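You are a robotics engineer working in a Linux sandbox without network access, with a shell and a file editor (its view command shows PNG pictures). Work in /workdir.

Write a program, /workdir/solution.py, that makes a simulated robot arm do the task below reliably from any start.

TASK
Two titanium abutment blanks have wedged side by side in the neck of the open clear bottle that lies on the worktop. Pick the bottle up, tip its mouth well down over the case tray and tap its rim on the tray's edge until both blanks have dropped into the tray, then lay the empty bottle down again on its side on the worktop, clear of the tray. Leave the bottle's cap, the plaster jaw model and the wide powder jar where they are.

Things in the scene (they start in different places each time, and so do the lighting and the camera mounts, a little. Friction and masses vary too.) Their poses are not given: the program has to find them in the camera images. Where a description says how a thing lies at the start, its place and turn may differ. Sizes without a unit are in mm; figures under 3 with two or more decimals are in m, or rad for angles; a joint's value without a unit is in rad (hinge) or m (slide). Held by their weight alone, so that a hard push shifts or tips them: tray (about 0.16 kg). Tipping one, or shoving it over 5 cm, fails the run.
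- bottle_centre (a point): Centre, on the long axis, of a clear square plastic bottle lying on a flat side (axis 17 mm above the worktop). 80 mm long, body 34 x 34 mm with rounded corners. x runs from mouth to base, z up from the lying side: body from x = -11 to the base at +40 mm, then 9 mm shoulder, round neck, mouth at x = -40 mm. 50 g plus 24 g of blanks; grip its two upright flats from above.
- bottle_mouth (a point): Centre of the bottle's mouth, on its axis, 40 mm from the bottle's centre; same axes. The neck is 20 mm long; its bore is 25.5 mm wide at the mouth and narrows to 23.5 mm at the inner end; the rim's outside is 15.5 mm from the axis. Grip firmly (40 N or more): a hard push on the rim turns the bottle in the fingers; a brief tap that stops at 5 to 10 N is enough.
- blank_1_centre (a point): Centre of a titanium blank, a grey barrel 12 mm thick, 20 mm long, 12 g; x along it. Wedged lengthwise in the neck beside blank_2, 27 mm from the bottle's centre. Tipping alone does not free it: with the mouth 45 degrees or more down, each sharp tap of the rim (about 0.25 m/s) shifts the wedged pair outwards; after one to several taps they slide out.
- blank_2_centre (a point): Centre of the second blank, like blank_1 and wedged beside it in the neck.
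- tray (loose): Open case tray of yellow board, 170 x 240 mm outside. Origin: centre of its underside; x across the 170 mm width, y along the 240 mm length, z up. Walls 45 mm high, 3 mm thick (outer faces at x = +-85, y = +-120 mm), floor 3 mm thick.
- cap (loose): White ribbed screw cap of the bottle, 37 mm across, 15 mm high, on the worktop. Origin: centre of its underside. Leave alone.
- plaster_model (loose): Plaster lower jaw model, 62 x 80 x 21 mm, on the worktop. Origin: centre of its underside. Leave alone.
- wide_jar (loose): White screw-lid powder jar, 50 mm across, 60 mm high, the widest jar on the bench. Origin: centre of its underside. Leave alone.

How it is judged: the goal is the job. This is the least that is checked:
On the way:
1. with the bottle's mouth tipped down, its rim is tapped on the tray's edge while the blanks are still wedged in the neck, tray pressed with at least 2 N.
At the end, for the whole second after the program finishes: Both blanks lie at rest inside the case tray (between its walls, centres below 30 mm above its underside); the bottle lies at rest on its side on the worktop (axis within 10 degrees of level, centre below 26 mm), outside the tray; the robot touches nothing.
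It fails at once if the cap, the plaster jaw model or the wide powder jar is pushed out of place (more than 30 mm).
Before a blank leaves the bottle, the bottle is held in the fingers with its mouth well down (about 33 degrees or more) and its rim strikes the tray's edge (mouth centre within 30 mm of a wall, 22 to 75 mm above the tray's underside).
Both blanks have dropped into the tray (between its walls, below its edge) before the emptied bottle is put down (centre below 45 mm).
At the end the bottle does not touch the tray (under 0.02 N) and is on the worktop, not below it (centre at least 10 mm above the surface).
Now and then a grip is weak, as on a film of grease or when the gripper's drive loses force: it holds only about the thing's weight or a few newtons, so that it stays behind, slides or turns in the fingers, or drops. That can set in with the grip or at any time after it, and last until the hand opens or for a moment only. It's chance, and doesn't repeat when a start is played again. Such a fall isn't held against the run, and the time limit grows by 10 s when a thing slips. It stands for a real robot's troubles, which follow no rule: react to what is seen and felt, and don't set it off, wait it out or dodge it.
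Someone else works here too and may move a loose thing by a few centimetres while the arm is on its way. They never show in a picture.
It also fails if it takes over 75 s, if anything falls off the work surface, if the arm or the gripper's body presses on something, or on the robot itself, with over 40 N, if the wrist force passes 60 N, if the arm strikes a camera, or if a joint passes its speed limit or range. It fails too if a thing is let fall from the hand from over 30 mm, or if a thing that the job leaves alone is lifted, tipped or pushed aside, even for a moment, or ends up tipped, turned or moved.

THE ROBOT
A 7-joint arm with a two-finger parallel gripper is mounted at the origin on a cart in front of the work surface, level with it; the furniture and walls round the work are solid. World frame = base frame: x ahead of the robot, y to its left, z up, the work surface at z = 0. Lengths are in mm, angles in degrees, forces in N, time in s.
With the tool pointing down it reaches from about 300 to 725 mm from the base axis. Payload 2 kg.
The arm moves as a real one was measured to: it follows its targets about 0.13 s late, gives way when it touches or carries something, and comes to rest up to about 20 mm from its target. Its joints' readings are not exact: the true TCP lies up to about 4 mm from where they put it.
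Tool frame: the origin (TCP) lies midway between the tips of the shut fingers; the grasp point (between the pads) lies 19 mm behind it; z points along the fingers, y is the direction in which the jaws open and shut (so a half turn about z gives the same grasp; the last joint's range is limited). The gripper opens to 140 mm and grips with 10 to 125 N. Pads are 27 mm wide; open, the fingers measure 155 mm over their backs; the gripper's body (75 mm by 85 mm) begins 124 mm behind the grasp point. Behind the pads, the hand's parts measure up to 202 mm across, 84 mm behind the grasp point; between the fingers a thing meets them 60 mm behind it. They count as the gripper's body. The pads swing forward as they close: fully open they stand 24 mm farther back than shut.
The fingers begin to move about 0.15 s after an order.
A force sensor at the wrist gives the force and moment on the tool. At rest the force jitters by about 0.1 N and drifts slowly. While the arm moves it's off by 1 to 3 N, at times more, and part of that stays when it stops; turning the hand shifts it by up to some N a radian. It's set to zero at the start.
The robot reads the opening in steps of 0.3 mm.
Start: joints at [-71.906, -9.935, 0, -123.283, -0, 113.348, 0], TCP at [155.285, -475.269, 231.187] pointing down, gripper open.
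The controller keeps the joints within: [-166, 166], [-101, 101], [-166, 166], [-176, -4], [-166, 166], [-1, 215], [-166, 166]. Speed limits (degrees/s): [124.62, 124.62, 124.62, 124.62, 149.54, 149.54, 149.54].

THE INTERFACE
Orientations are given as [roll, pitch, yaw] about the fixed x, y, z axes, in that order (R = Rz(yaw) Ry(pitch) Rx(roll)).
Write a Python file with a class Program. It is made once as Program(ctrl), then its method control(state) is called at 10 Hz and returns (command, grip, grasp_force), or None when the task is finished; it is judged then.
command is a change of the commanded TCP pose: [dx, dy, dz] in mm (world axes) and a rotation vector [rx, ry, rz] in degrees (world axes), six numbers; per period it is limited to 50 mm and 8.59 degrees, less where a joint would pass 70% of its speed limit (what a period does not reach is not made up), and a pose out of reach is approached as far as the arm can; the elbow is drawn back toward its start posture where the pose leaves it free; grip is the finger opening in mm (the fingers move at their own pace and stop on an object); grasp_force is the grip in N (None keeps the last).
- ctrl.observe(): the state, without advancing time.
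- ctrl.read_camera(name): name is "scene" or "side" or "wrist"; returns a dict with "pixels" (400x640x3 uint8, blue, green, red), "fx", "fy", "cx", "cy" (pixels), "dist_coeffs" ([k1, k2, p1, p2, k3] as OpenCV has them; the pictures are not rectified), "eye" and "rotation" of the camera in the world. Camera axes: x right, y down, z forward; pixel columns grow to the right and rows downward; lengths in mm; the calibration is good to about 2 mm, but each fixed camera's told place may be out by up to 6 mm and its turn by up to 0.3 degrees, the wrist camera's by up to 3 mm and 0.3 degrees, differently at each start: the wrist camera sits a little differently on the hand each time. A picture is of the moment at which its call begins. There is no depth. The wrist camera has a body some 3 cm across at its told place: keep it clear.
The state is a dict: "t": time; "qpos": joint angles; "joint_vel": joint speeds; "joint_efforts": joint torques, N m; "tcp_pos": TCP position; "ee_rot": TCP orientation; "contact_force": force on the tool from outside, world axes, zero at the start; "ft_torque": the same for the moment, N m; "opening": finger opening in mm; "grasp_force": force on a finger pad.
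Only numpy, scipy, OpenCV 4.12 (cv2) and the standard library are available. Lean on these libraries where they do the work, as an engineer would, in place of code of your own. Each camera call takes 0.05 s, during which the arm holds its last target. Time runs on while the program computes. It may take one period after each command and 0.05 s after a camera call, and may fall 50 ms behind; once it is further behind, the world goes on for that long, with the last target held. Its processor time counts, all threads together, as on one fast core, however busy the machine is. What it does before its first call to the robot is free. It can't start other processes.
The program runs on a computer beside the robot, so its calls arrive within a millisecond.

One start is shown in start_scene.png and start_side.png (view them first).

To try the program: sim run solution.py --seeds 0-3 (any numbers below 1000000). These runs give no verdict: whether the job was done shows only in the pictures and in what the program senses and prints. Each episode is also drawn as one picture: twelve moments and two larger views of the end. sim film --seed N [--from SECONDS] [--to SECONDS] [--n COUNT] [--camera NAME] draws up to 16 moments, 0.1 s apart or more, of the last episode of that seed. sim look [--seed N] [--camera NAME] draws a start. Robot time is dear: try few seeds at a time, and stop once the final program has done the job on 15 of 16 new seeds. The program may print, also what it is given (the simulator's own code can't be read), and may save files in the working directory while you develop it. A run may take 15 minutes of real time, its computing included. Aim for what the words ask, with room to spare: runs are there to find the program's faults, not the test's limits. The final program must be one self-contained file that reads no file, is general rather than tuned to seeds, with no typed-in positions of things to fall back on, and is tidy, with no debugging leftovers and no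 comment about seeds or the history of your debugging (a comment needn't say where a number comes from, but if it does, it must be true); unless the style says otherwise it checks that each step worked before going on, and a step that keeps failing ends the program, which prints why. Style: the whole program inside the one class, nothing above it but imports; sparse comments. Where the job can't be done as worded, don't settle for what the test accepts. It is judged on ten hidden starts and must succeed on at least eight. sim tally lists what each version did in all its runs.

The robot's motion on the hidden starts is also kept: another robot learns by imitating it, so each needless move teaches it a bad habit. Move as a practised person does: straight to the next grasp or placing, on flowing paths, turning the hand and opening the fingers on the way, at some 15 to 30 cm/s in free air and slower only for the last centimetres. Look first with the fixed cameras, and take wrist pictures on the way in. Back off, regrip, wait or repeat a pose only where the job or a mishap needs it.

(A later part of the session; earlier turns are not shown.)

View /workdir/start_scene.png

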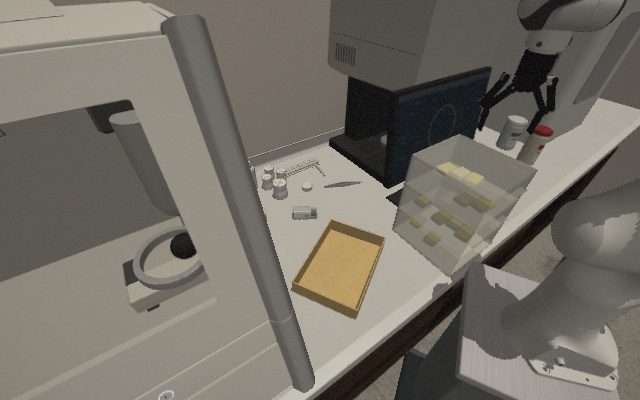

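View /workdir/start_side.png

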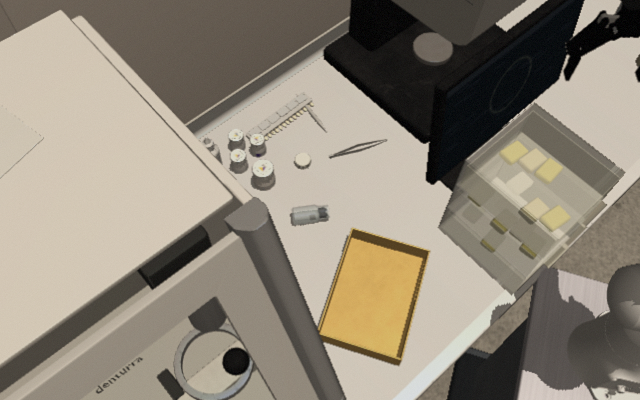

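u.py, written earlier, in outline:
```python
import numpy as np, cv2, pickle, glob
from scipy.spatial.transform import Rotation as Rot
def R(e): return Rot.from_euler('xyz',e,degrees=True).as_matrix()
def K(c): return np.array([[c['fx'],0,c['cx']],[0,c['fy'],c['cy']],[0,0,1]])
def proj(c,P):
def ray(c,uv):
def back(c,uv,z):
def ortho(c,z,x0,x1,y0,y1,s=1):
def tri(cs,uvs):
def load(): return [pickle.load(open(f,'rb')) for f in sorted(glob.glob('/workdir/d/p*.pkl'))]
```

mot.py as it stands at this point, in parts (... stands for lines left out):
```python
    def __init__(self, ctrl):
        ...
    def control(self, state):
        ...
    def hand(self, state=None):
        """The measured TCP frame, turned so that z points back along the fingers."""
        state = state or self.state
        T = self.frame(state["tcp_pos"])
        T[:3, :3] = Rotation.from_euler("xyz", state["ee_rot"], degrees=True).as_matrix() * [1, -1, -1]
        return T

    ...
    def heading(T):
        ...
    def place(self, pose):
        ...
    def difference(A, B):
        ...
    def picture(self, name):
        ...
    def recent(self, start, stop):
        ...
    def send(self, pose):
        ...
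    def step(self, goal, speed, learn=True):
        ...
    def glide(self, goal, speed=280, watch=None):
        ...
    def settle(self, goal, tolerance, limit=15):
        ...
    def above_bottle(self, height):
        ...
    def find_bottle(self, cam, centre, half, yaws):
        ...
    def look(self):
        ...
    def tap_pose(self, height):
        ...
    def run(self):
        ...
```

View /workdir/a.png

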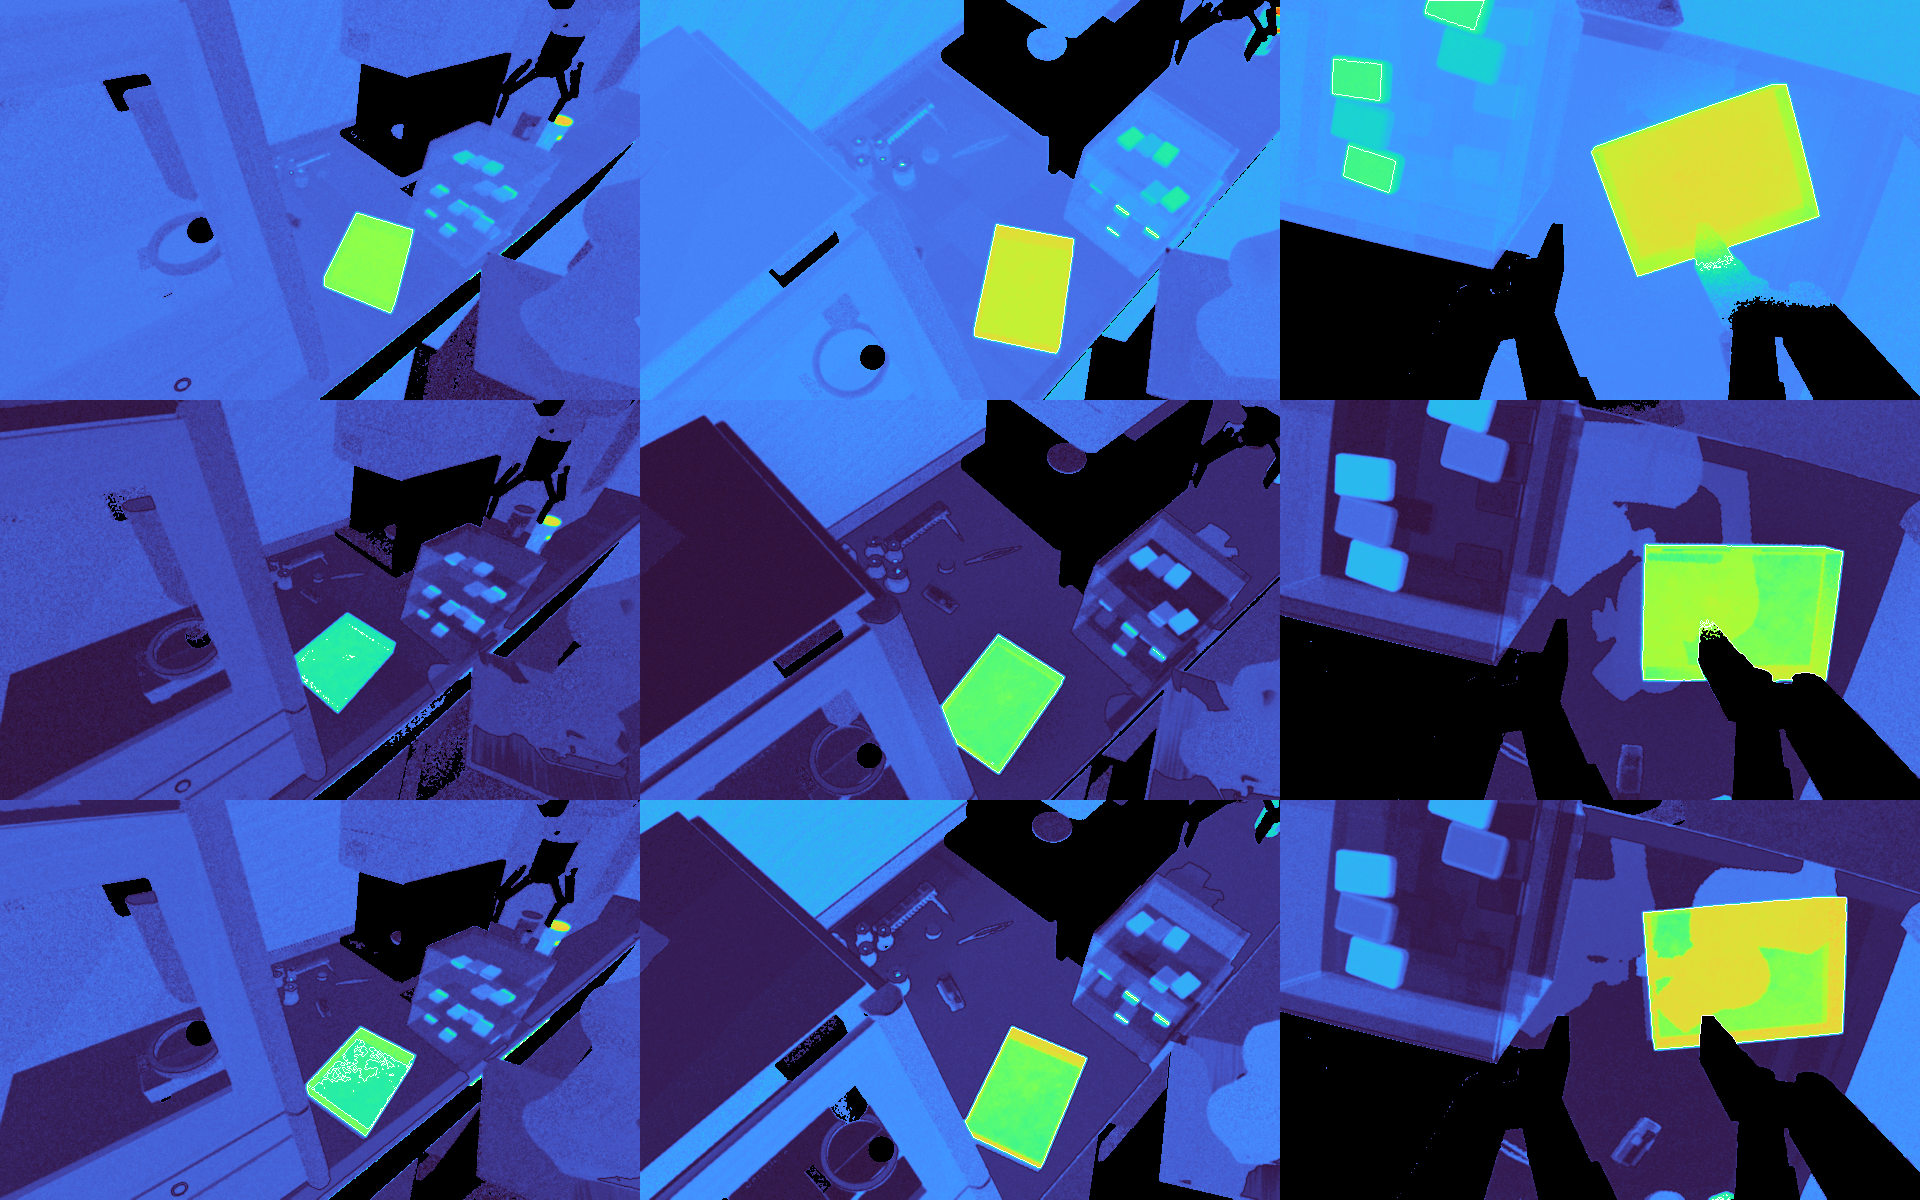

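```bash
cd /workdir; cat > solution.py <<'E'
import cv2
import numpy as np
from scipy import fft
from scipy.optimize import least_squares
from scipy.spatial.transform import Rotation


class Program:
    """Taps two wedged blanks out of a bottle into a tray.

    Hand poses are [x, y, z, yaw, tilt]; a positive tilt turns the held bottle's mouth down.
    The tray's pose is [x, y, z, yaw]; other frames are 4x4 matrices.
    """

    class Dropped(Exception):
        pass

    class Failed(Exception):
        pass

    # Over the clear drawer box, in front of the monitor, to the free part of the worktop.
    ROUTE = np.array([[190, -385, 330, -60, 0], [310, -160, 330, -35, 0], [420, -35, 320, -20, 0]], float)
    WORKTOP = np.array([600.0, -50.0]), 216
    ALL_YAWS = np.arange(0, 360, 10.0)
    GRIP_FORCE = 60
    GRIP_X = 5.0
    TIP_HEIGHT = 7.0
    TILT = 55.0
    HOVER = 42.0
    # One tap, per period: outward and downward offsets of the target. The arm lags and sags
    # inwards, so this strikes straight down and rebounds over the inside of the tray.
    STROKE = np.array([[9, 17, 8, -12, -24, -22, -15, -5], [36, 72, 74, 38, 10, 8, 8, 8]], float).T

    def __init__(self, ctrl):
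        self.ctrl = ctrl
        self.job = self.run()
        self.grip = 140.0
        self.holding = False
        self.tray = self.bottle = self.origin = None
        self.full = True
        self.table = 0.0
        self.bias = np.zeros(6)
        self.clock = self.looked = 0.0

    def control(self, state):
        self.state = state
        return next(self.job, None)

    # ---- the job

    def run(self):
        try:
            self.sent = self.hand()
            self.times, self.trail = [0.0], [np.r_[self.sent[:3, 3], self.heading(self.sent), 0]]
            self.survey()
            for pose in self.ROUTE:
                yield from self.glide(pose)
            for _ in range(5):
                try:
                    upright = yield from self.pick()
                    if upright and self.full:
                        yield from self.tap_out()
                    yield from self.lay_down()
                    yield from self.find_again(self.hand()[:2, 3], 70)
                except self.Dropped:
                    print("The bottle is not in the fingers; looking for it.")
                    self.holding = False
                    yield from self.find_again(self.hand()[:2, 3], 150)
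                if not self.full and self.tray_gap(self.footprint(self.bottle)).min() > 3:
                    break
            else:
                raise self.Failed("the bottle is not empty and laid down after five grasps")
            count = self.count_blanks()
            print("Done." if count >= 2 else f"The bottle is empty, but only {count} blank(s) show in the tray.")
        except self.Failed as why:
            print("Stopped:", why)

    def survey(self):
        for name in ("side", "scene"):
            if self.tray is None or self.bottle is None:
                cam = self.picture(name)
                if self.tray is None:
                    self.tray = self.find_tray(cam)
                if self.bottle is None:
                    self.find_bottle(cam, *self.WORKTOP, self.ALL_YAWS)

    def look(self):
        """A wrist picture on the way in, to follow the tray and the bottle."""
        if self.state["t"] < self.looked + 0.3 or self.state["tcp_pos"][2] < 35:
            return
        self.looked = self.state["t"]
        cam = self.picture("wrist")
        if cam["eye"][2] > 400:
            tray = self.find_tray(cam, self.tray, 0.3)
            if tray is not None:
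                self.tray, self.table = tray, tray[2]
        if self.bottle is not None and self.misses < 2:
            yaws = self.heading(self.bottle) + np.arange(-30, 31, 7.5)
            seen = self.find_bottle(cam, self.bottle[:2, 3], 100, yaws)
        else:
            seen = self.find_bottle(cam, *self.WORKTOP, self.ALL_YAWS)
        self.misses = 0 if seen else self.misses + 1
        self.sighted |= seen

    def choose_grasp(self):
        """Turn of the hand from the bottle's axis: zero unless a wall or the wrist's range prevents it."""
        for turn in (0, 180, 90, -90):
            pose = self.grasp_pose(turn, 0)
            half = self.clear_width(turn) / 2
            pads = np.array([[x, side * y, 0] for x in (-14, 0, 14) for y in (half, half + 4, half + 8) for side in (-1, 1)])
            gaps = self.tray_gap(self.apply(self.place(pose), pads))
            if abs(pose[3]) < 135 and (gaps.min() > 1 or gaps.max() < -4):
                return turn
        raise self.Failed("the fingers cannot get round the bottle where it lies")

    @staticmethod
    def clear_width(turn):
        return 98.0 if turn % 180 else 54.0

    def grasp_pose(self, turn, height):
        x, y, _ = self.apply(self.bottle, np.array([[0 if turn % 180 else self.GRIP_X, 0, 0]]))[0]
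        yaw = (self.heading(self.bottle) + turn + 180) % 360 - 180
        floor = self.table + (3 if self.tray_gap(self.bottle[None, :3, 3])[0] < 0 else 0)
        return np.array([x, y, floor + self.TIP_HEIGHT + height, yaw, 0])

    def pick(self):
        """Grasp the bottle; True if it is held the right way round for tapping."""
        self.misses, self.sighted = 0, self.origin is not None
        while self.bottle is None or self.tray is None:
            self.look()
            if (yield from self.step(np.r_[self.WORKTOP[0], 220, -15, 0], 250)) and self.misses > 5:
                raise self.Failed("the bottle or the tray is nowhere to be seen")
        turn = self.choose_grasp()
        self.grip = self.clear_width(turn)
        if self.trail[-1][2] > 100:
            yield from self.glide(lambda: self.grasp_pose(turn, 85), 280, self.look)
        base = self.state["contact_force"][2]
        for _ in range(70):
            self.look()
            goal, now = self.grasp_pose(turn, 0), self.hand()
            off = (goal[:3] - now[:3, 3]) @ now[:3, :3]
            off_line = np.hypot(off[0] / 2, off[1]) + abs(goal[3] - self.heading(now)) / 2
            lead_off = np.hypot(*(goal - self.trail[-1])[:2]) + abs(goal[3] - self.trail[-1][3])
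            if self.state["contact_force"][2] - base > 12:
                raise self.Dropped
            if off[2] > -3 and off_line < 7:
                break
            if not self.sighted or lead_off > 10 or (off_line > 12 and off[2] > -55):
                goal = self.grasp_pose(turn, 50)
            yield from self.step(goal, 160 if self.trail[-1][2] > 40 else 90)
        else:
            raise self.Failed("the hand cannot be brought round the bottle")
        self.grip = 0.0
        for _ in range(10):
            yield from self.step(goal, 90, learn=False)
            if self.state["grasp_force"] > 0.7 * self.GRIP_FORCE:
                break
        if self.origin is None:
            self.origin = self.bottle[:3, 3]
        self.holding = True
        if turn == 0 and self.full:
            self.measure_hold()
        yield from self.glide(goal + [0, 0, 45 if self.tray_gap(goal[None, :3])[0] > 60 else 75, 0, 0], 200)
        return turn == 0

    def tap_pose(self):
        """Hand pose that has the rim's lowest point above the inner edge of the tray's far wall."""
        spot = self.apply(self.frame(self.tray[:3], self.tray[3]), np.array([[79.0, -40, 45 + self.HOVER]]))[0]
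        # Leaning to the left keeps the wrist off its singular pose and between the box and the mill.
        yaw = np.clip(self.tray[3] - 40, -52, -42)
        rim = self.apply(self.held, np.array([[-40, 0, -15.5]]))[0]
        return np.r_[spot - self.frame([0, 0, 0], yaw, -self.TILT)[:3, :3] @ rim + [-1.5, 3, 0], yaw, self.TILT]

    def tap_out(self):
        """Tap until the blanks are gone from the neck, or the bottle has slipped and needs a new grasp."""
        hover, start = self.tap_pose(), self.trail[-1]
        yield from self.glide(np.r_[(2 * start[:2] + hover[:2]) / 3, 90, hover[3], 10], 250)
        if not self.hold_is_good(self.picture("wrist")):
            return
        yield from self.glide(hover, 250)
        yield from self.settle(hover, 4)
        seen_tray, extra = self.tray, 0.0
        for tap in range(12):
            cam = self.picture("wrist")
            if not self.hold_is_good(cam):
                return
            self.retrace_tray(cam, seen_tray)
            aim = self.tap_pose()
            if np.linalg.norm(aim[:3] - hover[:3]) > 7:
                hover = aim
                yield from self.settle(hover, 3)
            lowest = np.inf
            for out, down in self.STROKE:
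                yield self.send(aim + [out, 0, -down * (1 + extra / 74), 0, 0])
                self.check_grip()
                lowest = min(lowest, self.state["tcp_pos"][2])
            extra = min(extra + 2 + max(lowest - (aim[2] - self.HOVER), 0), 9)
        yield from self.lay_down()
        raise self.Failed("the blanks are still wedged after twelve taps")

    def lay_down(self):
        """Put the bottle on the free worktop between the tray and the place it came from."""
        tray = self.frame(self.tray[:3], self.tray[3])
        side = np.clip(((self.origin - tray[:3, 3]) @ tray[:3, :3])[1], -90, 0)
        x, y, _ = self.apply(tray, np.array([[158, side, 0]]))[0]
        yaw = self.trail[-1][3] if self.upright else self.turned_yaw()
        goal = np.array([x, y, self.table + self.TIP_HEIGHT - 1, yaw, 0])
        yield from self.glide(goal + [0, 0, 60, 0, 0], 250)
        base = self.state["contact_force"][2]
        for _ in range(30):
            yield from self.step(goal, 140 if self.trail[-1][2] > 30 else 70)
            if self.state["tcp_pos"][2] < goal[2] + 2.5:
                break
            if self.state["contact_force"][2] - base > 8:
                goal[2] = self.state["tcp_pos"][2]
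                break
        self.holding = False
        self.grip = self.open_width
        for _ in range(3):
            yield from self.step(goal, 200, learn=False)

    def turned_yaw(self):
        """Hand yaw that brings a bottle held crosswise or backwards nearer to mouth-first."""
        return {0: -20, 180: 90, 90: 60, -90: -90}[self.turn]

    def find_again(self, near, height):
        """Lift the open hand and find the bottle, and whether the blanks are in it."""
        self.grip = self.open_width if height < 100 else 100.0
        pose = self.trail[-1].copy()
        pose[2] = max(pose[2], min(height, 80))
        yield from self.glide(pose, 200)
        for lift in (0, 0, 130):
            pose = np.r_[near, height + lift, pose[3], 0]
            yield from self.glide(pose, 250)
            yield from self.settle(pose, 12)
            cam = self.picture("wrist")
            area = self.WORKTOP if lift else (near, 80 if height < 100 else 150)
            if self.find_bottle(cam, *area, self.ALL_YAWS, either=True):
                return
            height = max(height, 150)
            self.grip = 140.0
        raise self.Failed("the bottle cannot be found lying on the worktop")

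    # ---- motion

    def step(self, goal, speed, learn=True):
        """One period: a lead point runs towards the goal and the arm is sent its moving average."""
        self.check_grip()
        now = self.ctrl.observe()
        dt = np.clip(now["t"] - self.clock, 0.1, 0.15)
        self.clock = now["t"]
        gap = goal - self.trail[-1]
        need = max(np.linalg.norm(gap[:3]) / speed, abs(gap[3]) / 70, abs(gap[4]) / 36, 1e-6)
        self.times.append(self.times[-1] + dt)
        self.trail.append(self.trail[-1] + gap * min(1, dt / need))
        if learn:
            pace = np.linalg.norm(self.recent(0.3, 0.1) - self.recent(0.7, 0.5)) / 0.4
            error = self.difference(self.place(self.recent(0.65, 0.2)), self.hand(now))
            limit = np.repeat([40, 8], 3)
            self.bias = np.clip(self.bias + 0.3 * error / (1 + (pace / 100) ** 2), -limit, limit)
        yield self.send(self.recent(0.3, 0))
        return need <= dt

    def glide(self, goal, speed=280, watch=None):
        """Run to the goal (a pose, or a function that gives one) without stopping there."""
        while True:
            if watch:
                watch()
            if (yield from self.step(goal() if callable(goal) else goal, speed)):
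                return

    def settle(self, goal, tolerance):
        for _ in range(20):
            yield from self.step(goal, 120)
            if np.linalg.norm(self.state["tcp_pos"] - goal[:3]) < tolerance:
                return

    def recent(self, start, stop):
        """Mean of the lead point between start and stop seconds ago."""
        times = self.times[-12:]
        at = times[-1] - np.linspace(start, stop, 8)
        return np.array([np.interp(at, times, column).mean() for column in np.transpose(self.trail[-12:])])

    def send(self, pose):
        target = self.place(pose)
        target[:3, 3] += self.bias[:3]
        target[:3, :3] = Rotation.from_rotvec(self.bias[3:], degrees=True).as_matrix() @ target[:3, :3]
        command = self.difference(target, self.sent)
        self.sent = target
        return command, self.grip, self.GRIP_FORCE

    def check_grip(self):
        if self.holding and self.state["opening"] < 22:
            raise self.Dropped

    # ---- geometry

    @staticmethod
    def frame(pos, yaw=0.0, pitch=0.0):
        T = np.eye(4)
        T[:3, :3] = Rotation.from_euler("xyz", [0, pitch, yaw], degrees=True).as_matrix()
        T[:3, 3] = pos
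        return T

    def place(self, pose):
        return self.frame(pose[:3], pose[3], -pose[4])

    def hand(self, state=None):
        """The measured TCP frame, turned so that z points back along the fingers."""
        state = state or self.state
        T = self.frame(state["tcp_pos"])
        T[:3, :3] = Rotation.from_euler("xyz", state["ee_rot"], degrees=True).as_matrix() * [1, -1, -1]
        return T

    @staticmethod
    def heading(T):
        return np.degrees(np.arctan2(-T[0, 1], T[1, 1]))

    @staticmethod
    def difference(A, B):
        return np.r_[A[:3, 3] - B[:3, 3], Rotation.from_matrix(A[:3, :3] @ B[:3, :3].T).as_rotvec(degrees=True)]

    @staticmethod
    def apply(T, pts):
        return pts @ np.swapaxes(T[..., :3, :3], -1, -2) + T[..., None, :3, 3]

    def footprint(self, bottle):
        return self.apply(bottle, np.array([[x, y, 0] for x in (-40, -20, 0, 20, 40) for y in (-16, 16)]))

    def tray_gap(self, pts):
        """Level distance of points from the tray's outer faces, negative inside."""
        local = self.apply(np.linalg.inv(self.frame(self.tray[:3], self.tray[3])), pts)
        return (np.abs(local[:, :2]) - [85, 120]).max(1)

    # ---- pictures

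    def picture(self, name):
        hand = self.hand(self.ctrl.observe())
        return self.prepare(dict(self.ctrl.read_camera(name), hand=hand))

    @staticmethod
    def prepare(cam):
        cam["R"] = Rotation.from_euler("xyz", cam["rotation"], degrees=True).as_matrix()
        cam["grey"] = np.float32(cv2.cvtColor(cam["pixels"], cv2.COLOR_BGR2GRAY))
        hue, cam["sat"], value = cv2.split(cv2.cvtColor(cv2.GaussianBlur(cam["pixels"], (3, 3), 0.7), cv2.COLOR_BGR2HSV))
        cam["tint"] = np.percentile(cam["sat"][::8, ::8][value[::8, ::8] > 70], 35)
        cam["yellow"] = np.uint8((hue > 12) & (hue < 40) & (cam["sat"] > 65 + 0.7 * cam["tint"]) & (value > 50))
        cam["black"] = np.uint8(value < 42)
        return cam

    @staticmethod
    def project(cam, pts):
        q = (pts - cam["eye"]) @ cam["R"]
        xy = q[..., :2] / np.maximum(q[..., 2:], 1.0)
        r2 = np.minimum(xy[..., :1] ** 2 + xy[..., 1:] ** 2, 2.0)
        return xy * (1 + cam["dist_coeffs"][0] * r2) * [cam["fx"], cam["fy"]] + [cam["cx"], cam["cy"]]

    @staticmethod
    def undistort(cam, uv):
        K = np.array([[cam["fx"], 0, cam["cx"]], [0, cam["fy"], cam["cy"]], [0, 0, 1]])
        return cv2.undistortPoints(np.float64(uv).reshape(-1, 1, 2), K, cam["dist_coeffs"])[:, 0]

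    @staticmethod
    def sample(image, uv):
        return cv2.remap(image, np.float32(uv), None, cv2.INTER_LINEAR)

    def top_view(self, cam, centre, size, step, z):
        """World points of a square grid at height z, and their pixels."""
        grid = (np.arange(size) - size // 2) * step
        pts = np.dstack([*np.meshgrid(grid + centre[0], grid + centre[1]), np.full((size, size), z)])
        return pts, np.float32(self.project(cam, pts))

    def snap(self, image, uv, normals):
        """Move pixels along their normals to the steepest nearby rise of the image."""
        along = np.arange(-3, 3.1, 0.5)
        rise = np.diff(self.sample(image, uv[:, None] + along[:, None] * normals[:, None]), axis=1)
        weight = np.maximum(rise - 0.5 * rise.max(1, keepdims=True), 1e-6)
        return uv + normals * (weight @ (along[1:] - 0.25) / weight.sum(1))[:, None]

    # ---- seeing the tray

    def find_tray(self, cam, guess=None, height_weight=30.0):
        """Fit the tray's outline to the largest yellow region."""
        contours = cv2.findContours(cam["yellow"], cv2.RETR_EXTERNAL, cv2.CHAIN_APPROX_NONE)[0]
        if not contours:
            return None
        edge = max(contours, key=cv2.contourArea)[:, 0]
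        if guess is None:
            rays = np.c_[self.undistort(cam, edge), np.ones(len(edge))] @ cam["R"].T
            flat = cam["eye"] + rays * (30 - cam["eye"][2]) / rays[:, 2:]
            centre, (a, b), angle = cv2.minAreaRect(np.float32(flat[:, :2]))
            guess = np.array([*centre, 0, (angle + (180 if a > b else 90)) % 180 - 90])
        inward = (np.roll(edge, -4, 0) - np.roll(edge, 4, 0))[:, ::-1] * [1, -1]
        inward = inward / np.maximum(np.linalg.norm(inward, axis=1), 1)[:, None]
        hidden = cv2.dilate(cam["black"], np.ones((9, 9)), borderValue=1)
        keep = np.flatnonzero(hidden[edge[:, 1], edge[:, 0]] == 0)[::3]
        if len(keep) < 50:
            return None
        yellowness = cv2.transform(np.float32(cam["pixels"]), np.array([[-1, 0.5, 0.5]]))
        seen = self.undistort(cam, self.snap(yellowness, edge[keep], inward[keep])) * cam["fx"]
        box = np.array([[x, y, z] for x in (-85, 85) for y in (-120, 120) for z in (0, 45)], float)

        def gaps(p):
            q = (self.apply(self.frame(p[:3], p[3]), box) - cam["eye"]) @ cam["R"]
            q = q[:, :2] / np.maximum(q[:, 2:], 1.0) * cam["fx"]
            hull = q[cv2.convexHull(np.float32(q), returnPoints=False)[:, 0]]
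            side = np.roll(hull, -1, 0) - hull
            out = side[:, ::-1] * [1, -1] / np.linalg.norm(side, axis=1)[:, None]
            return (seen @ out.T - (hull * out).sum(1)).max(1)

        p = np.array(guess, float)
        for scale, weight in ((8.0, 30.0), (1.0, height_weight)):
            def loss(z):
                rho = np.array([np.log1p(z), 1 / (1 + z), -1 / (1 + z) ** 2])
                rho[:, -4:] = z[-4:], np.ones(4), np.zeros(4)
                return rho
            p = least_squares(lambda p: np.r_[gaps(p), (p - guess) * [0.02, 0.02, weight, 0.02]], p,
                              loss=loss, f_scale=scale, max_nfev=15, xtol=1e-5).x
        return p if np.mean(np.abs(gaps(p)) < 1.5) > 0.5 else None

    def retrace_tray(self, cam, earlier):
        """The low view cannot tell the tray's range, so that is kept from the earlier view from above."""
        fit = self.find_tray(cam, np.r_[self.tray[:2], earlier[2], self.tray[3]])
        if fit is None:
            return
        shift = earlier[:3] - fit[:3]
        if np.linalg.norm(shift) < 10:
            ray = self.apply(self.frame(fit[:3], fit[3]), np.array([[85, -80, 45]]))[0] - cam["eye"]
            fit[:3] += ray * (ray @ shift) / (ray @ ray)
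        self.tray = fit

    def count_blanks(self):
        """Number of blank-sized grey patches on the tray's floor."""
        counts = [0]
        for name in ("side", "scene"):
            cam = self.picture(name)
            tray = self.find_tray(cam, self.tray)
            if tray is None:
                continue
            pts, uv = self.top_view(cam, tray, 200, 1.5, 9.0)
            inside = (np.abs(self.apply(np.linalg.inv(self.frame(tray[:3], tray[3])), pts)[..., :2]) < [81, 116]).all(2)
            sat = self.sample(cam["sat"], uv)
            grey = np.uint8(inside & (sat < 0.7 * np.median(sat[inside])))
            areas = cv2.connectedComponentsWithStats(grey)[2][1:, cv2.CC_STAT_AREA] * 1.5 ** 2
            counts.append(int(sum(1 + (area > 330) for area in areas if 50 < area < 700)))
            if counts[-1] >= 2:
                break
        return max(counts)

    # ---- seeing the bottle

    @staticmethod
    def outline(T, eye):
        """The bottle's outline seen from eye: points and normals in its own frame, and which are the blanks'."""
        eye = (eye - T[:3, 3]) @ T[:3, :3]
        ex = np.array([1.0, 0, 0])
        across = np.array([0, eye[2], -eye[1]]) / np.hypot(eye[1], eye[2])
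        facing = np.cross(ex, across)
        parts = []

        def add(pts, normal, blank=0):
            parts.append(np.hstack([pts, np.broadcast_to(normal, pts.shape), np.full((len(pts), 1), blank)]))

        def arc(x, end, angles):
            """Radial directions on the half of an end face that forms the outline."""
            a = np.radians(angles)[:, None]
            return np.sin(a) * across - np.sign((eye[0] - x) * end) * np.cos(a) * facing

        for side in (-1, 1):
            n = side * across
            add(np.arange(-8, 38, 3)[:, None] * ex + 10 * np.tanh(3 * n) + 7 * n, n)
            add(np.arange(-38, -20, 4)[:, None] * ex + 15.5 * n, n)
            centre, n = np.array([0, 6.0 * side, 0]), n * np.sign(across[1])
            add(np.arange(-31, -18, 1.5)[:, None] * ex + centre + 6 * n, n, 1)
            add(-17.4 * ex + centre + 4.8 * arc(-17, 1, np.arange(-45, 46, 15)), ex, 1)
            add(-36.8 * ex + centre + 2.3 * arc(-37, -1, [-40, 0, 40]), -ex, 1)
            for m in (n, -n):
                add(np.array([[-33.3], [-32.3]]) * ex + centre + np.array([[4.2], [5.2]]) * m, (m - ex) / 1.41, 1)
        add(-39.3 * ex + 14.5 * arc(-40, -1, np.arange(-60, 61, 10)), -ex)
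        ring = arc(40, 1, np.arange(-48, 49, 8))
        add(39.5 * ex + 15 * ring / (ring ** 4).sum(1, keepdims=True) ** 0.25, ex)
        model = np.vstack(parts)
        return model[:, :3], model[:, 3:6], model[:, 6] > 0

    @staticmethod
    def edges(grey, hidden, sigma, floors):
        """Gradient directions with saturating size: signed for the blanks, sign-free for the clear body."""
        smooth = cv2.GaussianBlur(grey, (0, 0), sigma)
        gx, gy = (cv2.Sobel(smooth, cv2.CV_32F, *d, scale=0.125) * (hidden == 0) for d in ((1, 0), (0, 1)))
        g, size = gx + 1j * gy, gx * gx + gy * gy
        return g / np.sqrt(size + floors[0] ** 2), g * g / (size + floors[1] ** 2)

    def candidates(self, cam, centre, size, yaws, blank_weight, count):
        """Likely poses of the lying bottle, by correlating its outline with a top view."""
        step, z = 2.0, self.table + 17
        pts, uv = self.top_view(cam, centre, size, step, z)
        hidden = cv2.dilate(cv2.remap(cam["black"], uv, None, cv2.INTER_NEAREST, borderValue=1), np.ones((5, 5)))
        top = self.sample(cv2.GaussianBlur(cam["grey"], (0, 0), 0.6), uv)
        signed, unsigned = fft.fft2(np.complex64(self.edges(top, hidden, 0.7, (6.0, 2.5))))
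        scores = []
        for yaw in yaws:
            T = self.frame([*centre, z], yaw)
            p, n, blank = self.outline(T, cam["eye"])
            rays = self.apply(T, p) - cam["eye"]
            cells = np.int32(np.round((rays * (z - cam["eye"][2]) / rays[:, 2:] + cam["eye"] - T[:3, 3]) / step))
            n = n @ T[:3, :3].T @ [1, 1j, 0]
            n /= np.abs(n)
            kernels = np.zeros((2, size, size), np.complex64)
            np.add.at(kernels, (np.int32(blank), cells[:, 1], cells[:, 0]),
                      np.where(blank, n * blank_weight / blank.sum(), n * n / (~blank).sum()))
            kernels = fft.fft2(kernels).conj()
            scores.append(fft.ifft2(unsigned * kernels[0] + signed * kernels[1]).real)
        scores = np.array(scores)
        found = []
        for _ in range(count):
            k, row, col = np.unravel_index(np.argmax(scores), scores.shape)
            found.append(self.frame(pts[row, col], yaws[k]))
            alike = np.abs((yaws - yaws[k] + 180) % 360 - 180) < 25
            scores[alike, max(row - 6, 0):row + 7, max(col - 6, 0):col + 7] = -1
        return found

    def refine(self, cam, T, spread, weights=(1, 1)):
        """Climb to the best match, searching along and about the bottle's axes; gives the pose and both scores."""
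        if "edges" not in cam:
            maps = self.edges(cam["grey"], cv2.dilate(cam["black"], np.ones((7, 7))), 1.0, (5.0, 1.5))
            cam["edges"] = [cv2.merge([m.real, m.imag]) for m in maps]
        rng = np.random.default_rng(0)
        p, n, blank = self.outline(T, cam["eye"])
        for shrink in (1, 0.6, 0.3, 0.15):
            m = (self.project(cam, self.apply(T, p + n)) - self.project(cam, self.apply(T, p))) @ [1, -1j]
            m /= np.abs(m)
            tries = rng.normal(size=(100, 6)) * spread * shrink
            tries[0] = 0
            D = np.tile(np.eye(4), (len(tries), 1, 1))
            D[:, :3, :3] = Rotation.from_rotvec(tries[:, 3:], degrees=True).as_matrix()
            D[:, :3, 3] = tries[:, :3]
            uv = self.project(cam, self.apply(T @ D, p))
            blanks = (self.sample(cam["edges"][0], uv[:, blank]) @ [1, 1j] * m[blank]).real.mean(1)
            body = (self.sample(cam["edges"][1], uv[:, ~blank]) @ [1, 1j] * m[~blank] ** 2).real.mean(1)
            best = np.argmax(weights[0] * body + weights[1] * blanks)
            T = T @ D[best]
        return T, body[best], blanks[best]

    def shade(self, cam, T):
        """Brightness of the darker blank's place relative to the bottle's shoulder."""
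        pts = np.array([[[x, y + dy, 0] for x in xs for dy in (-2, 0, 2)] for xs, y in
                        (((-29, -25, -21), -6), ((-29, -25, -21), 6), ((-11, -8, -5), -9), ((-11, -8, -5), 9))])
        grey = np.median(self.sample(cam["grey"], self.project(cam, self.apply(T, pts))), axis=1)
        return grey[:2].min() / max(grey[2:].max(), 1)

    def find_bottle(self, cam, centre, size, yaws, either=False):
        """Update the bottle's pose from a picture; with either, also whether the blanks are in it."""
        for full in (True, False) if either else (self.full,):
            fits = [self.refine(cam, T, [2, 2, 0, 0, 0, 4], (1, full))
                    for T in self.candidates(cam, centre, size, yaws, full, 2 if len(yaws) < 20 else 4)]
            for T, body, blanks in sorted(fits, key=lambda fit: -fit[1] - full * fit[2]):
                axis = self.apply(T, np.array([[[x, y, 0] for x in range(-30, 36, 5) for y in (-8, 8)]]))
                colour = np.percentile(self.sample(cam["sat"], self.project(cam, axis)), 75) - cam["tint"]
                wedged = blanks > 0.45 and self.shade(cam, T) < 0.85
                print('fit', round(self.state['t'], 2), full, T[:3, 3].round(1), round(self.heading(T), 1), np.round([body, blanks, self.shade(cam, T), colour], 2))  # DBG
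                if colour < 70 and wedged == full and (body > 0.4 and body + blanks > 1.15 if full else body > 0.55):
                    self.bottle, self.full = T, full
                    return True
        return False

    def locate_blanks(self, cam):
        """Offset of the blanks from their place in the held bottle, or None if they are not about there."""
        T0 = cam["hand"] @ self.held
        T, _, score = self.refine(cam, T0, [4, 0.5, 2, 0, 0, 0], (0, 1))
        print('blanks', round(self.state['t'], 2), np.round([score, self.shade(cam, T)], 2))  # DBG
        if score < 0.5 or self.shade(cam, T) > 0.85:
            return None
        p, n, blank = self.outline(T, cam["eye"])
        p, n = p[blank], n[blank]
        uv = self.project(cam, self.apply(T, p))
        normals = self.project(cam, self.apply(T, p + n)) - uv
        normals /= np.linalg.norm(normals, axis=1)[:, None]
        seen = self.snap(cam["grey"], uv, normals)
        return least_squares(lambda d: ((self.project(cam, self.apply(T0, p + d)) - seen) * normals).sum(1),
                             (T[:3, 3] - T0[:3, 3]) @ T0[:3, :3], loss="soft_l1", f_scale=0.3, max_nfev=15).x

    def measure_hold(self):
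        cam = self.picture("wrist")
        start = self.frame([*self.bottle[:2, 3], self.grasp_pose(0, 17 - self.TIP_HEIGHT)[2]], self.heading(cam["hand"]))
        self.held = np.linalg.inv(cam["hand"]) @ self.refine(cam, start, [2, 3, 0, 0, 0, 0])[0]
        self.blanks_at = self.locate_blanks(cam)
        print('held', self.held[:3, 3].round(1), self.blanks_at)  # DBG

    def hold_is_good(self, cam):
        """True while the grip is firm and the blanks are where they were in the hand."""
        at = self.locate_blanks(cam)
        if at is None or self.blanks_at is None:
            return False
        moved = at - self.blanks_at
        print('moved', moved.round(1))  # DBG
        return -7 < moved[0] < 3.5 and abs(moved[2]) < 4.5
E
python3 - <<'E'
s=open('/workdir/solution.py').read()
s=s.replace("""        turn = self.choose_grasp()
        self.grip = self.clear_width(turn)
""","""        turn = self.turn = self.choose_grasp()
        self.grip = self.clear_width(turn)
""")
s=s.replace("if self.upright else self.turned_yaw()","if self.turn == 0 and self.trail[-1][4] > 0 else self.turned_yaw()")
s=s.replace("self.open_width","self.clear_width(self.turn)")
open('/workdir/solution.py','w').write(s)
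E
cat > t2.py <<'E'
from u import *; from solution import Program; import time
np.set_printoptions(precision=1,suppress=True,linewidth=200)
V=Program(None); V.state={'t':0}
Q=[pickle.load(open(f,'rb')) for f in sorted(glob.glob('d/q_*'))]
import builtins; P=print
for log,pics in Q:
  P(); tr=None
  for c in pics[:-3]:
    t0=time.process_time(); V.prepare(c); tr=V.find_tray(c,None if c['name']!='wrist' else tr,.3 if c['name']=='wrist' else 30); t1=time.process_time()
    L=[]; builtins.print=lambda *a:L.append(a[3:]); ok=V.find_bottle(c,*V.WORKTOP,V.ALL_YAWS); builtins.print=P;  t2=time.process_time()
    np.set_printoptions(precision=2); P(c['name'],tr,ok,*(L[-1] if ok else L[0]),round((t1-t0)*1e3),round((t2-t1)*1e3))
for f in ('tap0','tap1','tap2'):
  log,pics=pickle.load(open('d/%s.pkl'%f,'rb'))
  W=[c for c in pics if 'held' not in c['mem']][-1]; V.bottle=W['mem']['bottle']; V.tray=e=W['mem']['tray']; V.table=-1
  V.picture=lambda n:V.prepare(W); V.measure_hold()
  for c in pics:
    if 'held' in c['mem'] and c['name']=='wrist' and c['st']['t']<15.5: V.prepare(c); V.hold_is_good(c); V.retrace_tray(c,e); P(V.tray-e, V.find_tray(c,e)-e)
E
OMP_NUM_THREADS=1 OPENBLAS_NUM_THREADS=1 python3 t2.py
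```

```text

scene [429.48  19.9   -0.     2.19] False [ 716.1 -243.7   17. ] -36.9 [0.28 0.72 0.54 1.  ] 23 110
side [426.19  15.76  -0.     2.13] False [ 817.7 -237.6   17. ] -61.8 [0.35 0.78 0.71 1.75] 12 110
wrist [433.39  14.16  -2.46   2.49] False [527.4 -66.1  17. ] 78.2 [ 0.56  0.49  0.46 87.  ] 24 127
wrist [433.52  15.15  -2.17   2.48] True [701.1  -4.   17. ] 2.2 [  0.72   0.86   0.68 -12.  ] 17 135
wrist [433.51  16.16  -2.6    2.51] True [701.2  -3.   17. ] 2.5 [  0.75   0.84   0.69 -11.75] 20 104
wrist [433.1   16.8   -2.68   2.44] True [701.   -2.7  17. ] 2.7 [  0.83   0.84   0.7  -11.5 ] 12 102

scene [458.12 -16.56  -0.    -3.22] True [659.7 -64.7  17. ] -36.8 [ 0.74  0.81  0.54 -2.75] 12 127
side [455.73 -19.36  -0.    -3.59] True [659.7 -70.   17. ] -35.5 [  0.85   0.86   0.44 -16.  ] 18 142
wrist [461.03 -18.31  -1.23  -3.16] True [664.3 -70.2  17. ] -32.7 [  0.7    0.89   0.54 -13.  ] 21 101
wrist [461.4  -17.11  -1.56  -3.02] True [664.8 -68.8  17. ] -32.5 [  0.75   0.89   0.57 -11.  ] 18 101
wrist [448.19   5.34  -1.64  -3.17] True [664.8 -67.7  17. ] -32.7 [  0.73   0.9    0.58 -13.  ] 19 101
wrist [447.79   6.05  -1.98  -3.13] True [664.8 -67.1  17. ] -33.3 [  0.75   0.9    0.58 -13.  ] 14 116

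scene [460.99  54.26  -0.   -19.49] True [694.5 -43.2  17. ] -1.1 [ 0.61  0.72  0.66 -6.  ] 15 137
side [463.33  61.86  -0.   -19.47] False [697.6 -34.7  17. ] 9.3 [ 0.29  0.86  0.53 -3.5 ] 21 138
wrist [476.56  56.86  -9.06 -19.12] True [712.8 -42.2  17. ] 16.5 [  0.68   0.55   0.63 -12.75] 29 126
wrist [472.72  55.86  -2.31 -19.22] True [712.8 -41.5  17. ] 14.9 [  0.77   0.72   0.64 -11.  ] 21 134
wrist [472.49  56.81  -2.11 -19.28] True [714.3 -40.2  17. ] 15.7 [  0.78   0.62   0.65 -12.  ] 17 125
wrist [472.03  57.49  -2.1  -19.21] True [713.7 -39.5  17. ] 16.5 [  0.74   0.7    0.63 -12.  ] 17 123

scene [448.49  29.62  -0.   -16.69] True [700.6 -44.8  17. ] -42.6 [ 0.65  0.87  0.43 -9.  ] 15 111
side [458.53  30.68  -0.   -17.08] True [711.6 -49.6  17. ] -51.1 [  0.62   0.74   0.55 -11.  ] 15 114
wrist [462.81  21.73  -3.48 -17.17] True [716.6 -54.7  17. ] -40.2 [  0.69   0.89   0.35 -11.75] 18 107
wrist [459.32  23.51  -2.91 -17.29] True [717.5 -54.   17. ] -39.8 [  0.88   0.9    0.38 -11.  ] 13 127
wrist [459.07  24.27  -3.47 -17.34] True [717.4 -53.6  17. ] -40.3 [  0.89   0.91   0.39 -10.  ] 17 147
wrist [458.6   24.91  -3.32 -17.33] True [717.2 -53.2  17. ] -40.6 [  0.9    0.91   0.39 -10.75] 17 111

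scene [480.61  41.98   0.   -17.14] True [ 676.3 -156.8   17. ] -24.7 [ 0.77  0.81  0.52 -9.  ] 14 100
side [482.26  43.93  -0.   -17.48] True [ 675.  -153.8   17. ] -24.9 [ 0.84  0.88  0.51 -2.  ] 14 100
wrist [487.62  45.49  -8.84 -17.13] True [ 680.6 -156.7   17. ] -21.3 [0.66 0.9  0.63 1.  ] 15 100
wrist [487.78  44.03  -5.68 -17.43] False [510.6 -71.5  17. ] 158.5 [  0.23   0.71   0.43 124.  ] 14 95
wrist [486.39  44.87  -4.65 -17.37] False [583.8 113.   17. ] -114.4 [  0.2    0.61   0.36 126.  ] 12 98
wrist [485.98  45.36  -4.94 -17.42] False [579.3 113.1  17. ] -115.6 [  0.26   0.61   0.37 110.25] 18 102

scene [439.61  60.78  -0.   -11.5 ] True [ 638.9 -135.7   17. ] -59.2 [  0.53   0.86   0.36 -13.  ] 13 130
side [432.48  63.14  -0.   -11.71] True [ 638.  -133.2   17. ] -50.0 [0.71 0.9  0.45 5.  ] 17 134
wrist [440.01  65.43  -8.83 -11.86] True [ 640.1 -134.3   17. ] -47.6 [0.8  0.9  0.59 7.5 ] 25 138
wrist [436.92  64.33  -3.49 -11.83] False [ 640.4 -131.8   17. ] -45.3 [ 0.33  0.88  0.6  45.  ] 21 130
wrist [436.88  65.24  -3.67 -11.79] False [487.7 -31.6  17. ] 90.9 [  0.41   0.39   0.33 121.  ] 12 104
wrist [436.47  65.81  -3.33 -11.79] False [808.6 -40.7  17. ] 15.3 [ 0.15  0.48  0.75 45.5 ] 13 97
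blanks 0 [0.91 0.64]
held [-10.5  -2.3  10.9] [ 0.48  0.08 -4.8 ]
blanks 0 [0.95 0.63]
moved [-0.  -0.  -3.9]
[-2.87 -3.22  0.6   0.11] [-2.22 -3.92  0.    0.11]
blanks 0 [0.95 0.62]
moved [ 0.  -0.  -4.1]
[-2.95 -3.31  0.61  0.1 ] [-2.28 -4.02  0.    0.1 ]
blanks 0 [0.95 0.64]
moved [-0.  -0.1 -4. ]
[-3.01 -3.31  0.59  0.12] [-2.37 -4.    0.    0.12]
blanks 0 [0.94 0.64]
moved [-0.  -0.  -3.9]
[-3.   -3.3   0.59  0.13] [-2.37 -3.98  0.    0.13]
blanks 0 [0.94 0.63]
moved [-0.  -0.  -3.9]
[-3.02 -3.32  0.59  0.15] [-2.38 -4.    0.    0.15]
blanks 0 [0.95 0.64]
moved [-0.  -0.1 -4.2]
[-2.81 -3.21  0.68  0.23] [-2.08 -3.99  0.    0.23]
blanks 0 [0.91 0.66]
held [-11.2  -1.6  10.2] [ 0.21  0.01 -2.72]
blanks 0 [0.96 0.62]
moved [ 0.1  0.  -0.7]
[-2.88 -3.13  0.41  0.14] [-2.45 -3.57  0.    0.14]
blanks 0 [0.97 0.6 ]
moved [ 0.1  0.  -0.9]
[-2.75 -3.3   0.96  0.13] [-1.41 -4.69  0.    0.13]
blanks 0 [0.94 0.67]
moved [ 0.2  0.  -1. ]
[-3.04 -3.2   0.35  0.19] [-2.68 -3.58  0.    0.19]
blanks 0 [0.97 0.61]
moved [ 0.1  0.  -0.9]
[-2.78 -3.32  1.03  0.12] [-1.3  -4.88  0.    0.12]
blanks 0 [0.94 0.64]
moved [ 0.2  0.  -1.1]
[-3.03 -3.2   0.36  0.21] [-2.67 -3.58  0.    0.21]
blanks 0 [0.97 0.6 ]
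moved [ 0.1  0.  -0.9]
[-2.82 -3.31  1.    0.09] [-1.37 -4.86  0.    0.09]
blanks 0 [0.94 0.62]
moved [ 0.1  0.  -1. ]
[-3.04 -3.19  0.36  0.19] [-2.68 -3.57  0.    0.19]
blanks 0 [0.97 0.61]
moved [ 0.1  0.  -1.1]
[-2.82 -3.29  0.98  0.08] [-1.41 -4.79  0.    0.08]
blanks 0 [0.94 0.64]
moved [ 0.1  0.  -1. ]
[-3.11 -3.23  0.34  0.18] [-2.77 -3.59  0.    0.18]
blanks 0 [0.97 0.6 ]
moved [ 0.1  0.  -0.8]
[-2.89 -3.36  1.02  0.03] [-1.42 -4.93  0.    0.03]
blanks 0 [0.94 0.67]
moved [ 0.1  0.  -1. ]
[-3.12 -3.2   0.32  0.17] [-2.8  -3.55  0.    0.17]
blanks 0 [0.9  0.65]
held [-10.6  -1.5   8.8] [ 0.22 -0.1  -2.74]
blanks 0 [0.96 0.62]
moved [0.  0.  0.1]
[-2.79 -2.68  0.01  0.08] [-2.78 -2.69  0.    0.08]
blanks 0 [0.96 0.6 ]
moved [-0.   0.  -0.7]
[-2.81 -2.97  0.47  0.02] [-2.15 -3.67  0.    0.02]
blanks 0 [0.94 0.63]
moved [ 0.   0.1 -1. ]
[-2.94 -2.76 -0.03  0.12] [-2.97 -2.72  0.    0.12]
blanks 0 [0.96 0.61]
moved [-0.4  0.1 -1. ]
[-2.71 -2.89  0.56  0.13] [-1.92 -3.74  0.    0.13]
blanks 0 [0.94 0.63]
moved [-0.4  0.1 -0.8]
[-2.8  -2.68  0.02  0.2 ] [-2.78 -2.7   0.    0.2 ]
blanks 0 [0.34 1.03]
[-2.81 -2.94  0.55  0.1 ] [-2.04 -3.79  0.    0.1 ]
blanks 0 [0.23 0.96]
[-2.87 -2.72 -0.    0.2 ] [-2.87 -2.71  0.    0.2 ]
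blanks 0 [0.32 1.04]
[-2.63 -2.85  0.66  0.18] [-1.68 -3.88  0.    0.18]
blanks 0 [0.23 0.96]
[-2.69 -2.65  0.1   0.31] [-2.59 -2.75  0.    0.31]
blanks 0 [0.33 1.03]
[-2.61 -2.87  0.77  0.24] [-1.5  -4.08  0.    0.24]
```

```bash
cd /workdir; python3 - <<'E'
s=open('solution.py').read()
def rep(a,b):
    global s
    assert s.count(a)==1,(s.count(a),a); s=s.replace(a,b)
s=s.replace("Dropped","Lost")
rep("""        self.state = state
        return next""","""        self.state = state
        self.weak_periods = self.weak_periods + 1 if state["grasp_force"] < self.GRIP_FORCE / 2 else 0
        return next""")
rep("""        self.clock = self.looked = 0.0
""","""        self.clock = self.looked = 0.0
        self.weak_periods = 0
""")
rep("""            if watch:
                watch()
            if (yield from self.step(goal() if callable(goal) else goal, speed)):
                return
""","""            if watch and watch():
                return
            if (yield from self.step(goal() if callable(goal) else goal, speed)):
                return
""")
rep('''without stopping there."""''','''without stopping there; watch may cut it short."""''')
rep("""hover[3], 10], 250)
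""","""hover[3], 10], 250, self.grip_is_weak)
""")
rep("""        yield from self.glide(hover, 250)
        yield from self.settle(hover, 4)
""","""        hover = self.tap_pose()
        yield from self.glide(hover, 250, self.grip_is_weak)
        if self.grip_is_weak():
            return
        yield from self.settle(hover, 4)
""")
rep("""    def check_grip(self):""","""    def grip_is_weak(self):
        return self.weak_periods > 3

    def check_grip(self):""")
rep("""        if at is None or self.blanks_at is None:
            return False""","""        if at is None or self.blanks_at is None or self.grip_is_weak():
            return False""")
rep("""        return -7 < moved[0] < 3.5 and abs(moved[2]) < 4.5
""","""        self.slide = np.array([max(moved[0], 0), 0, moved[2]])
        return -7 < moved[0] < 5 and abs(moved[2]) < 6
""")
rep("""        self.blanks_at = self.locate_blanks(cam)
""","""        self.blanks_at = self.locate_blanks(cam)
        self.slide = np.zeros(3)
""")
rep("np.array([[-40, 0, -15.5]]))[0]","np.array([[-40, 0, -15.5]]) + self.slide)[0]")
rep("""        self.grip = 0.0
        for _ in range(10):
            yield from self.step(goal, 90, learn=False)
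            if self.state["grasp_force"] > 0.7 * self.GRIP_FORCE:
                break
        if self.origin is None:
            self.origin = self.bottle[:3, 3]
        self.holding = True
""","""        if self.origin is None:
            self.origin = self.bottle[:3, 3]
        yield from self.close(goal)
""")
rep("""    def tap_pose(self):""","""    def close(self, pose):
        for _ in range(3):
            self.grip = 0.0
            for _ in range(8):
                yield from self.step(pose, 90, learn=False)
                if self.state["opening"] < 22:
                    raise self.Lost
                if self.state["grasp_force"] > 0.7 * self.GRIP_FORCE:
                    self.holding = True
                    return
            print("The grip is weak; taking hold again.")
            yield from self.release(pose)
        raise self.Failed("the fingers do not grip firmly")

    def release(self, pose):
        self.holding = False
        self.grip = self.clear_width(self.turn)
        for _ in range(3):
            yield from self.step(pose, 200, learn=False)

    def tap_pose(self):""")
rep("""        self.holding = False
        self.grip = self.clear_width(self.turn)
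        for _ in range(3):
            yield from self.step(goal, 200, learn=False)
""","""        yield from self.release(goal)
""")
rep("""            seen = self.find_bottle(cam, *self.WORKTOP, self.ALL_YAWS)
""","""            seen = self.find_bottle(cam, *self.WORKTOP, self.ALL_YAWS)
            if seen and self.tray is not None:
                self.choose_grasp()
""")
rep("""        turn = self.turn = self.choose_grasp()
        self.grip = self.clear_width(turn)
""","""        self.choose_grasp()
""")
rep("""                return turn
""","""                self.turn, self.grip = turn, 2 * half
                return
""")
a=s.index("        self.choose_grasp()\n        if self.trail"); b=s.index("    def close(")
s=s[:a]+s[a:b].replace("(turn,","(self.turn,").replace(" turn == 0"," self.turn == 0")+s[b:]
rep("""                lowest = min(lowest, self.state["tcp_pos"][2])
""","""                lowest = min(lowest, self.state["tcp_pos"][2])
                L = self.apply(np.linalg.inv(self.frame(self.tray[:3], self.tray[3])) @ self.hand() @ self.held, np.array([[-40, 0, -15.5]]) + self.slide)[0]; dbg.append('%.1f/%.1f/%.0f' % (L[0] - 82, L[2] - 45, self.state['contact_force'][2]))  # DBG
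            print('TAP', round(self.state['t'], 2), round(extra, 1), *dbg[2:], (self.tray - seen_tray).round(1))  # DBG
""")
rep("""            lowest = np.inf
""","""            lowest = np.inf
            dbg = []  # DBG
""")
open('solution.py','w').write(s)
E
cat > go.sh <<'E'
cat solution.py $2 wrap.py > dev.py; sim run dev.py --seeds $1 > out.txt; grep -v -E '^    (fit|blanks)|drawn' out.txt
E
sh go.sh 0-3
```

```text
seed 0: ran (15.57 s, 0.07 s of it while the program computed)
  peaks (forces smoothed over 0.04 s; joint_speed as a share of its limit): {'wrist_N': 11.6, 'joint_speed': 0.54}
  printed:
    held [-6.5  1.1  6.5] [ 0.25473172 -0.13042605 -2.45114379]
    moved [-0.  -0.   0.1]
    moved [ 0.1 -0.  -0.2]
    TAP 9.22 0.0 2.7/15.1/-2 0.8/-1.5/2 -1.4/1.4/-5 -7.2/13.7/-2 -8.9/31.0/-1 -7.8/43.5/-3 [-3.  -2.9  1.3 -0. ]
    Done.
    tag 4215
seed 1: ran (14.99 s, 0.14 s of it while the program computed)
  peaks (forces smoothed over 0.04 s; joint_speed as a share of its limit): {'wrist_N': 10.23, 'joint_speed': 0.57}
  printed:
    held [-7.5 -0.4  6.8] [-0.06626275 -0.3619512  -1.12415314]
    moved [-0.1 -0.1  0.3]
    moved [-0.1 -0.2  0.4]
    TAP 8.84 0.0 2.3/16.4/-0 -0.9/-1.3/9 -2.9/0.5/-2 -8.7/11.4/-0 -9.0/28.6/1 -7.0/41.5/2 [-2.3 -2.6  0.3  0.1]
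    Done.
    tag 4391
seed 2: ran (14.42 s, 0.17 s of it while the program computed)
  peaks (forces smoothed over 0.04 s; joint_speed as a share of its limit): {'wrist_N': 11.63, 'joint_speed': 0.54}; upsets: ['tray was moved 19 mm at 6.5 s']
  printed:
    held [-8.8  0.7  7.1] [ 0.46457333 -0.03685498 -1.49993904]
    moved [0.  0.  0.1]
    moved [ 0.2  0.  -0.2]
    TAP 9.53 0.0 6.4/4.7/-1 13.9/-6.9/3 10.5/-8.4/-4 2.8/0.9/-1 -0.1/16.7/1 0.6/28.9/0 [ 16.2 -14.6   0.    0.1]
    The bottle is empty, but only 0 blank(s) show in the tray.
    tag 4441
seed 3: ran (16.19 s, 0.14 s of it while the program computed)
  peaks (forces smoothed over 0.04 s; joint_speed as a share of its limit): {'wrist_N': 12.06, 'joint_speed': 0.58}; upsets: ['tray was moved 25 mm at 2.7 s']
  printed:
    held [-8.5 -0.1  7.3] [ 0.14734227  0.03868417 -1.03013238]
    moved [-0. -0. -0.]
    moved [ 0.1  0.1 -0.2]
    TAP 8.18 0.0 0.5/16.4/-1 -7.7/-8.0/-4 -13.2/-12.1/-4 -14.7/3.1/-2 -11.5/25.3/1 -8.2/41.1/-0 [-1.2 -0.5 -0.7  0. ]
    moved [-0.   0.1 -0.4]
    TAP 9.03 2.0 -1.4/15.7/-1 -6.0/-8.5/-4 -11.5/-14.1/-5 -13.2/0.4/-3 -10.1/22.2/0 -6.6/38.1/0 [-0.8 -0.5 -0.4  0.1]
    moved [-0.2  0.2 -0.6]
    TAP 9.88 4.0 0.1/12.1/0 3.0/-3.3/6 1.7/-2.0/-2 -5.7/7.2/-1 -7.2/23.5/0 -5.5/35.9/0 [ 0.2 -0.1  0.4  0.6]
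    Done.
    tag 4211
4 run
```

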